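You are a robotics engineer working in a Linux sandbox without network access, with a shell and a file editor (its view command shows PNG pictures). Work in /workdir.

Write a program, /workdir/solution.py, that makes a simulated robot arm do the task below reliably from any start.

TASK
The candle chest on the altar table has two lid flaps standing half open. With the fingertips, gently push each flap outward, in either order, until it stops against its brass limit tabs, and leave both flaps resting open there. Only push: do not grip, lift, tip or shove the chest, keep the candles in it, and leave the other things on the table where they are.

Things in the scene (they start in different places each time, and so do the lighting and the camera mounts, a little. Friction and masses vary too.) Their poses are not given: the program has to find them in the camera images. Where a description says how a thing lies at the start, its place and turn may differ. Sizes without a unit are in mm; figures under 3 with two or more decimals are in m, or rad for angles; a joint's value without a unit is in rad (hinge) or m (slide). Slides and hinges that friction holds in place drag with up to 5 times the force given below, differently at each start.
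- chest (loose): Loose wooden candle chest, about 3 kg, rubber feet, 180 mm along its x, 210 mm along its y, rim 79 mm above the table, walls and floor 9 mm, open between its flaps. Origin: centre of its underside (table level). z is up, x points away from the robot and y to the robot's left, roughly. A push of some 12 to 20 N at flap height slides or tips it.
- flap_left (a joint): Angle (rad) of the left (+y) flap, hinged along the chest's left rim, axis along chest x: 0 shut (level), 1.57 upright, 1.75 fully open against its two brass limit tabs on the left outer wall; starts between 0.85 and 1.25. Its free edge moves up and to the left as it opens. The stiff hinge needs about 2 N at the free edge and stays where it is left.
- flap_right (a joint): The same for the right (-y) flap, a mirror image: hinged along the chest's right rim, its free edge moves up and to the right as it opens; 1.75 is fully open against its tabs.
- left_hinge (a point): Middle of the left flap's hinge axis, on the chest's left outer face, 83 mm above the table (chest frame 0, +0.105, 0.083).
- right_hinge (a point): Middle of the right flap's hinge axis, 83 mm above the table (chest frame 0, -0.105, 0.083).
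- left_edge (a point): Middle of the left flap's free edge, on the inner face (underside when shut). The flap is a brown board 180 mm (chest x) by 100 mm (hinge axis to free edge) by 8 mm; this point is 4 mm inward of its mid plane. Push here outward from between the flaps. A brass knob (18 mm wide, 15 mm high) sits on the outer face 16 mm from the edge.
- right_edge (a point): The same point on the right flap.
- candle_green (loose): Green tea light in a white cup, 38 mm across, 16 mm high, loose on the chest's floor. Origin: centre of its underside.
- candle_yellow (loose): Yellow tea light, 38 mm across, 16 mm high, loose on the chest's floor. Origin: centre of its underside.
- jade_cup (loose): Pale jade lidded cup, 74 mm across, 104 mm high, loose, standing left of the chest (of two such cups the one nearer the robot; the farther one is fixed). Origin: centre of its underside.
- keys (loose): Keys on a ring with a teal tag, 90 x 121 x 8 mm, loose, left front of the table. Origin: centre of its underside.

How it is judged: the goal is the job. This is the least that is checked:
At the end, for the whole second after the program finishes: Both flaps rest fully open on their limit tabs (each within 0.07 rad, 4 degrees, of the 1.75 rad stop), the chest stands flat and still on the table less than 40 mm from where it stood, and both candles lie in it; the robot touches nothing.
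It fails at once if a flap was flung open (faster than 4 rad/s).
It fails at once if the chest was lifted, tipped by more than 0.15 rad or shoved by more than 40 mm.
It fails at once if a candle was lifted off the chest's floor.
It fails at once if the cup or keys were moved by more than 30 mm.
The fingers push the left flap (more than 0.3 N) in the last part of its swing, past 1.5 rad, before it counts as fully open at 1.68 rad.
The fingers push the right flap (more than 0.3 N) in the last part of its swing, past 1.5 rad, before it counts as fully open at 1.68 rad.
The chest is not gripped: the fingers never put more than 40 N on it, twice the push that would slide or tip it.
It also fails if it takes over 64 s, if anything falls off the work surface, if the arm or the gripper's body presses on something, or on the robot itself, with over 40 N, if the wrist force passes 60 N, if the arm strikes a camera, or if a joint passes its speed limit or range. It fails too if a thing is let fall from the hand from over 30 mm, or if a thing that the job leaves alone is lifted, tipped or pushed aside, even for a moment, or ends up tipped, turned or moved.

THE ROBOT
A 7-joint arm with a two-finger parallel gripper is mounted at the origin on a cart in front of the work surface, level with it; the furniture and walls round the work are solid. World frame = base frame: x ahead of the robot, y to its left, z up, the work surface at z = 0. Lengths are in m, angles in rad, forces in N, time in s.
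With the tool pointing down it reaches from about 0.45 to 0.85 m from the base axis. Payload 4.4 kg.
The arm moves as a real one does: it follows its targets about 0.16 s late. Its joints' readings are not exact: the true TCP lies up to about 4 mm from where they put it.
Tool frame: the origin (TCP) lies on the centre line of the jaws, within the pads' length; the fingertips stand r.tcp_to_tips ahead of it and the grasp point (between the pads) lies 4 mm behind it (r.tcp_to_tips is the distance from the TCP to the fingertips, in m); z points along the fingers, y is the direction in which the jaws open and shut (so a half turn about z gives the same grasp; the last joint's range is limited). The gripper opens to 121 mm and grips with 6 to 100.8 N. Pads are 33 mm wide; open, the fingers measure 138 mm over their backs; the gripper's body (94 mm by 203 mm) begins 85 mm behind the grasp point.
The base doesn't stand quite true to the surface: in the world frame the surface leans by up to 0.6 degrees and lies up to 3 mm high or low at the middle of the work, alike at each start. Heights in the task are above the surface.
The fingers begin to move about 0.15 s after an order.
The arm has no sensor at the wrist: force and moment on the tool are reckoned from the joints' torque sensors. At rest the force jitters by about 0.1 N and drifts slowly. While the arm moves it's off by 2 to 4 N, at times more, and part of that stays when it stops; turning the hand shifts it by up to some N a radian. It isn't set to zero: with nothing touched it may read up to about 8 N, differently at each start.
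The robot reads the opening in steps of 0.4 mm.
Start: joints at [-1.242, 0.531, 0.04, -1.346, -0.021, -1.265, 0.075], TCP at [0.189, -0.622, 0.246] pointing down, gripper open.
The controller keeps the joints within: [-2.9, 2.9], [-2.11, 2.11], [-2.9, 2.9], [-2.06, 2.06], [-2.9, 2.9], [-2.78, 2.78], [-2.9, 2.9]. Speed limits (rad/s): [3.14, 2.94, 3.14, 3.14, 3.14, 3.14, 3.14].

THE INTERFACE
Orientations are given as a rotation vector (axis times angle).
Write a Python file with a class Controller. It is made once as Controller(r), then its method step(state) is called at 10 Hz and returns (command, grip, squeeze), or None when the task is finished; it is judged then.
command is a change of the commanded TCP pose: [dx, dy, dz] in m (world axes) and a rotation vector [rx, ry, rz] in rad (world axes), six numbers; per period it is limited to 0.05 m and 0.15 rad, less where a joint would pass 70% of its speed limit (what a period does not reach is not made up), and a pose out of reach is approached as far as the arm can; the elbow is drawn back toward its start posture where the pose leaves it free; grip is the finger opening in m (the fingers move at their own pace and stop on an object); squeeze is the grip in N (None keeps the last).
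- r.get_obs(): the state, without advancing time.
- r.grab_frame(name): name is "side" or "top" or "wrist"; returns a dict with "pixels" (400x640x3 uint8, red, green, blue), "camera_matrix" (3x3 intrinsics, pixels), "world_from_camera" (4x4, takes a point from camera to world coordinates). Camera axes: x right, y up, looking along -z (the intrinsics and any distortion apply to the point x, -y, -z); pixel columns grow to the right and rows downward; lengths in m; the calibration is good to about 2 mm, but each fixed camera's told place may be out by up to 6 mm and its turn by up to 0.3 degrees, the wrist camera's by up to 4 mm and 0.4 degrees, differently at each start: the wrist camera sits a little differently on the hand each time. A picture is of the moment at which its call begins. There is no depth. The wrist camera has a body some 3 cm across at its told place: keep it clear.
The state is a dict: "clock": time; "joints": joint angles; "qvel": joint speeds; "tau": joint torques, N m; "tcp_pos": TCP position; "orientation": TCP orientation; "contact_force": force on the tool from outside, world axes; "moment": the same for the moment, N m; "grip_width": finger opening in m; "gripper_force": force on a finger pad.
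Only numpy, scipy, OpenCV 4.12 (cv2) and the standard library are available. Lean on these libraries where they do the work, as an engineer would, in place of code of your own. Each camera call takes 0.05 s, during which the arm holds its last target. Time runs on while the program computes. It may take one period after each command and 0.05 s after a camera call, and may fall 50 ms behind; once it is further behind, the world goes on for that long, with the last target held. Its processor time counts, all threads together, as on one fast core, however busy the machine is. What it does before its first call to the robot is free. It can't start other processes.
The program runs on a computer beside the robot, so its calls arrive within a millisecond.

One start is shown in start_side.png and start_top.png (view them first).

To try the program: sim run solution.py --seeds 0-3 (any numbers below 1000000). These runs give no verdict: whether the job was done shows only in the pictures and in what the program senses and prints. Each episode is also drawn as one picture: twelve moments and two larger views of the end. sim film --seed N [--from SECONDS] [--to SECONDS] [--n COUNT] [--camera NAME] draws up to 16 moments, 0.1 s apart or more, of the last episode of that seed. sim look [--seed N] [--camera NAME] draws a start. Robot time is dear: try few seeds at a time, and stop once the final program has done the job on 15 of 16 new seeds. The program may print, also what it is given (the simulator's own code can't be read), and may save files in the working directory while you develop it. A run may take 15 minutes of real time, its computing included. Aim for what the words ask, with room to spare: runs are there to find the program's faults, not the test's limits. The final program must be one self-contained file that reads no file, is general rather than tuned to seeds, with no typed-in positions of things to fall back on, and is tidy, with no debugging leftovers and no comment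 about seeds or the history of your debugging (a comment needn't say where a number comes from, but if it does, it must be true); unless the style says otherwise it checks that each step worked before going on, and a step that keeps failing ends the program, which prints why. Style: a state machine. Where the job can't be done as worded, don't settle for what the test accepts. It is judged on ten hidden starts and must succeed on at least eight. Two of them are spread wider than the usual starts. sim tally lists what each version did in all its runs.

View /workdir/start_side.png

View /workdir/start_top.png

```bash
cd /workdir; ls -la; sim --help; sim run --help; sim look --help; sim film --help; nproc; python3 -V
```

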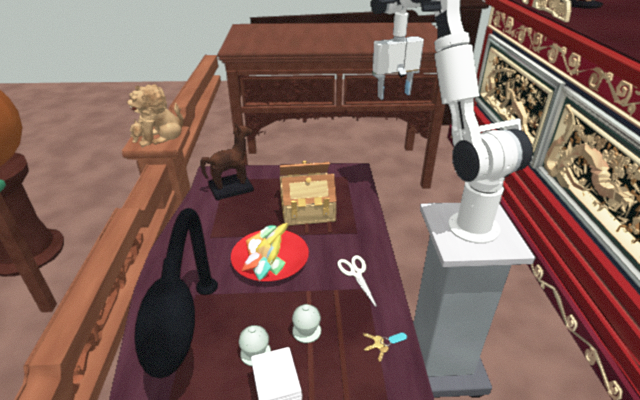

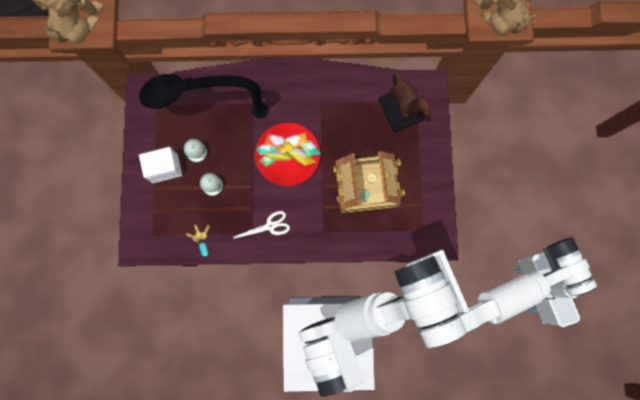

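```text
total 696
drwxr-xr-x  3 agent agent   4096 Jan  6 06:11 .
drwxr-xr-x 23 root  root    4096 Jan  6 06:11 ..
drwxr-xr-x  2 agent agent   4096 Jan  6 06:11 pics
-rw-r--r--  1 agent agent 454694 Jan  1  1970 start_side.png
-rw-r--r--  1 agent agent 239273 Jan  1  1970 start_top.png
usage: sim [-h] {run,look,film,tally} ...

positional arguments:
  {run,look,film,tally}

options:
  -h, --help            show this help message and exit
usage: sim run [-h] [--seeds SEEDS] [--film] program

positional arguments:
  program

options:
  -h, --help     show this help message and exit
  --seeds SEEDS
  --film
usage: sim look [-h] [--seed SEED] [--camera CAMERA]

options:
  -h, --help       show this help message and exit
  --seed SEED
  --camera CAMERA
usage: sim film [-h] [--seed SEED] [--from START] [--to STOP] [--n N]
                [--camera CAMERA]

options:
  -h, --help       show this help message and exit
  --seed SEED
  --from START
  --to STOP
  --n N
  --camera CAMERA
4
Python 3.13.15
```

```bash
cd /workdir; for s in 0 1 2 3; do sim look --seed $s --camera top; done; sim look --seed 0 --camera wrist; ls pics; python3 -c "import matplotlib; print('mpl')"; python3 -c "import PIL; print('pil')"
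```

```text
picture: /workdir/pics/look_1.png
picture: /workdir/pics/look_2.png
picture: /workdir/pics/look_3.png
picture: /workdir/pics/look_4.png
picture: /workdir/pics/look_5.png
look_1.png
look_2.png
look_3.png
look_4.png
look_5.png
pil
Traceback (most recent call last):
  File "<string>", line 1, in <module>
    import matplotlib; print('mpl')
    ^^^^^^^^^^^^^^^^^
ModuleNotFoundError: No module named 'matplotlib'
```

```bash
cd /workdir; python3 -c "
import cv2,numpy as np
ims=[cv2.imread(f'pics/look_{i}.png') for i in range(1,6)]
print([i.shape for i in ims])
cv2.imwrite('m.png',np.vstack([np.hstack(ims[:2]),np.hstack(ims[2:4])]))
a=cv2.imread('start_top.png')[130:240,310:430]; b=cv2.imread('start_side.png')[140:250,250:370]
cv2.imwrite('z.png',cv2.resize(np.hstack([a,b]),None,fx=6,fy=6,interpolation=cv2.INTER_CUBIC))
"
```

View /workdir/m.png

View /workdir/z.png

View /workdir/pics/look_5.png

```text
[(400, 640, 3), (400, 640, 3), (400, 640, 3), (400, 640, 3), (400, 640, 3)]
```

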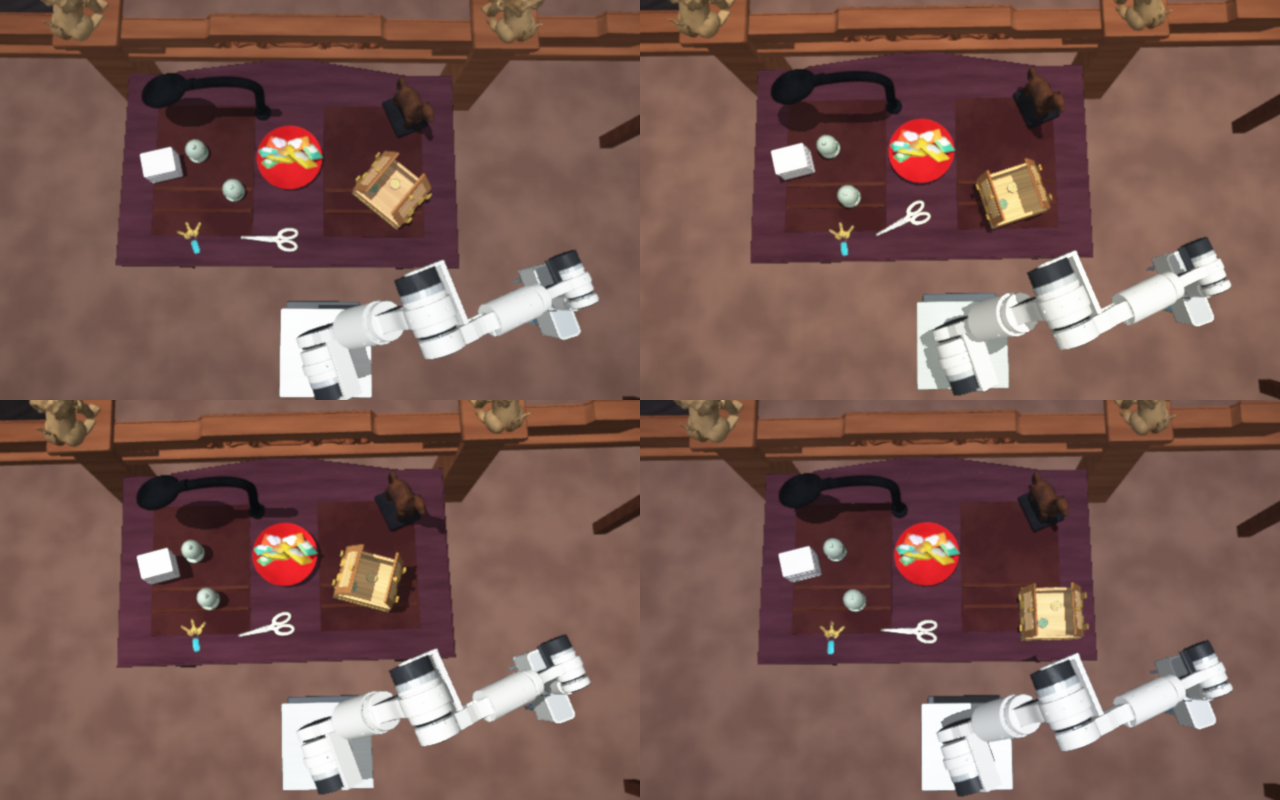

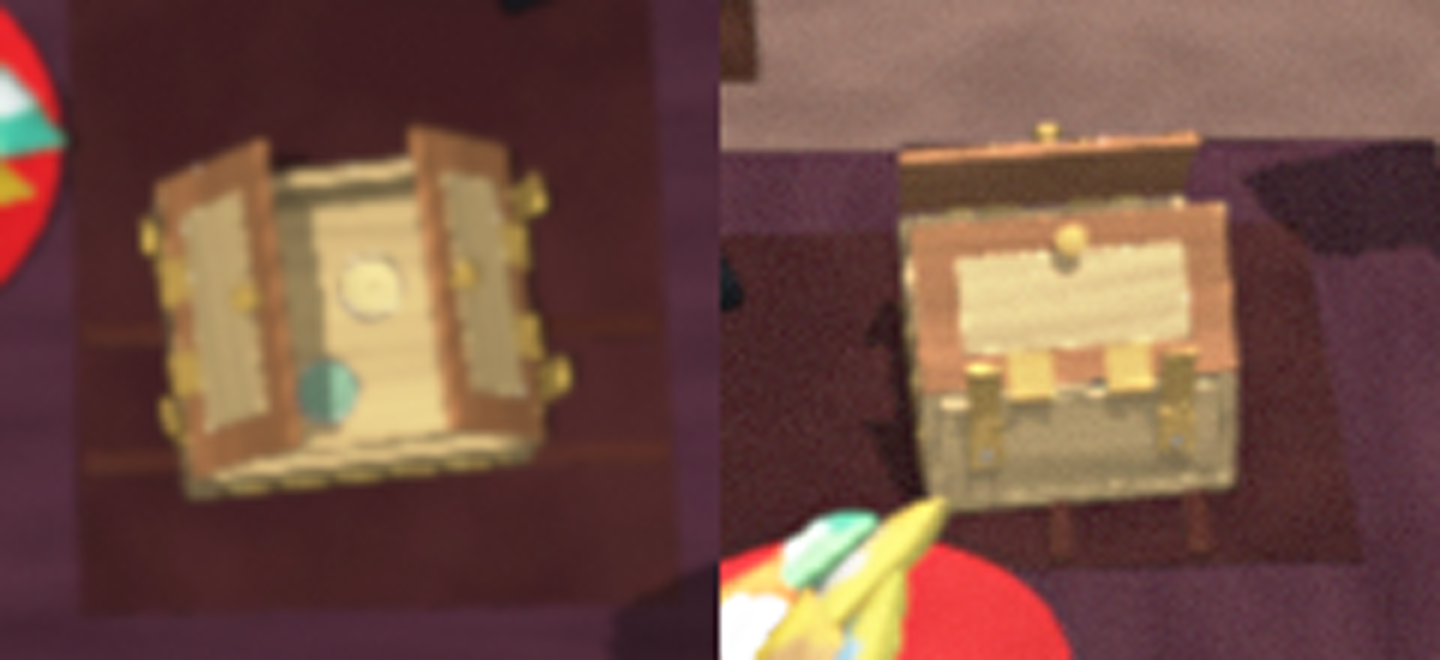

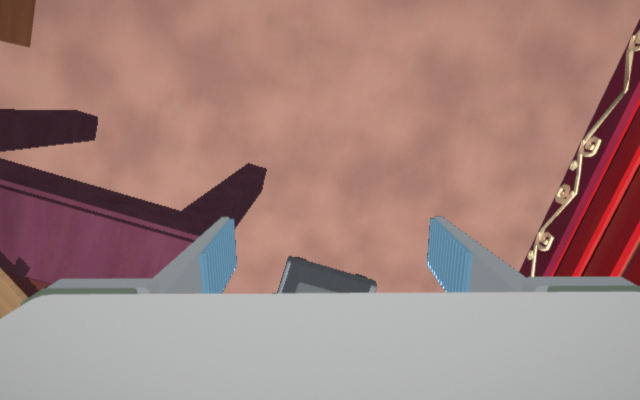

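```bash
cd /workdir; mkdir -p data; cat > probe.py <<'E'
import numpy as np, pickle, time
np.set_printoptions(precision=4, suppress=True)
class Controller:
    def __init__(s,r):
        s.r=r
        print(r.tcp_to_tips, [a for a in dir(r) if not a.startswith('_')])
        print(r.get_obs())
        d={}
        for n in ('top','side','wrist'):
            f=r.grab_frame(n); d[n]=f
            print(n,{k:v for k,v in f.items() if k!='pixels'})
        d['obs']=r.get_obs()
        pickle.dump(d,open('data/p0_%d.pkl'%(time.time()*1000),'wb'))
    def step(s,st): return None
E
sim run probe.py --seeds 0; ls data
```

```text
seed 0: ran (1.45 s)
  peaks (forces smoothed over 0.04 s; joint_speed as a share of its limit): {'wrist_N': 0.02, 'joint_speed': 0.0}
  printed:
    0.008 ['Unreachable', 'get_obs', 'grab_frame', 'tcp_to_tips']
    {'clock': 0.0, 'joints': array([-1.2417,  0.5312,  0.0404, -1.3465, -0.0213, -1.265 ,  0.0754]), 'qvel': array([-0.0019, -0.001 , -0.0018,  0.0003,  0.0015,  0.0022, -0.0001]), 'tau': array([ -1.9589, -51.7433,  -3.6666,  18.8822,  -1.8706,   0.5049,
             0.1224]), 'tcp_pos': array([ 0.1889, -0.6216,  0.2462]), 'orientation': array([-2.5233,  1.8706,  0.0008]), 'contact_force': array([ 1.9575,  2.238 , -3.6514]), 'moment': array([ 0.3759, -0.1615,  0.1014]), 'gripper_force': 0.0, 'grip_width': 0.12129}
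    top {'camera_matrix': array([[533.7297,   0.    , 315.8806],
           [  0.    , 533.7297, 199.2067],
           [  0.    ,   0.    ,   1.    ]]), 'world_from_camera': array([[ 0.0026,  0.9844, -0.1762,  0.2017],
           [-1.    ,  0.0017, -0.0054,  0.0257],
           [-0.005 ,  0.1762,  0.9843,  1.9476],
           [ 0.    ,  0.    ,  0.    ,  1.    ]])}
    side {'camera_matrix': array([[433.9169,   0.    , 325.6468],
           [  0.    , 433.9169, 206.4527],
           [  0.    ,   0.    ,   1.    ]]), 'world_from_camera': array([[-0.9989, -0.0348,  0.0306,  0.5517],
           [ 0.0449, -0.5617,  0.8261,  1.1756],
           [-0.0115,  0.8266,  0.5627,  0.9223],
           [ 0.    ,  0.    ,  0.    ,  1.    ]])}
    wrist {'camera_matrix': array([[352.9964,   0.    , 321.4653],
           [  0.    , 352.9964, 196.272 ],
           [  0.    ,   0.    ,   1.    ]]), 'world_from_camera': array([[-0.9568,  0.2824,  0.0696,  0.2165],
           [-0.2909, -0.9295, -0.2266, -0.6933],
           [ 0.0007, -0.237 ,  0.9715,  0.4488],
           [ 0.    ,  0.    ,  0.    ,  1.    ]])}
1 run
p0_1799215978915.pkl
```

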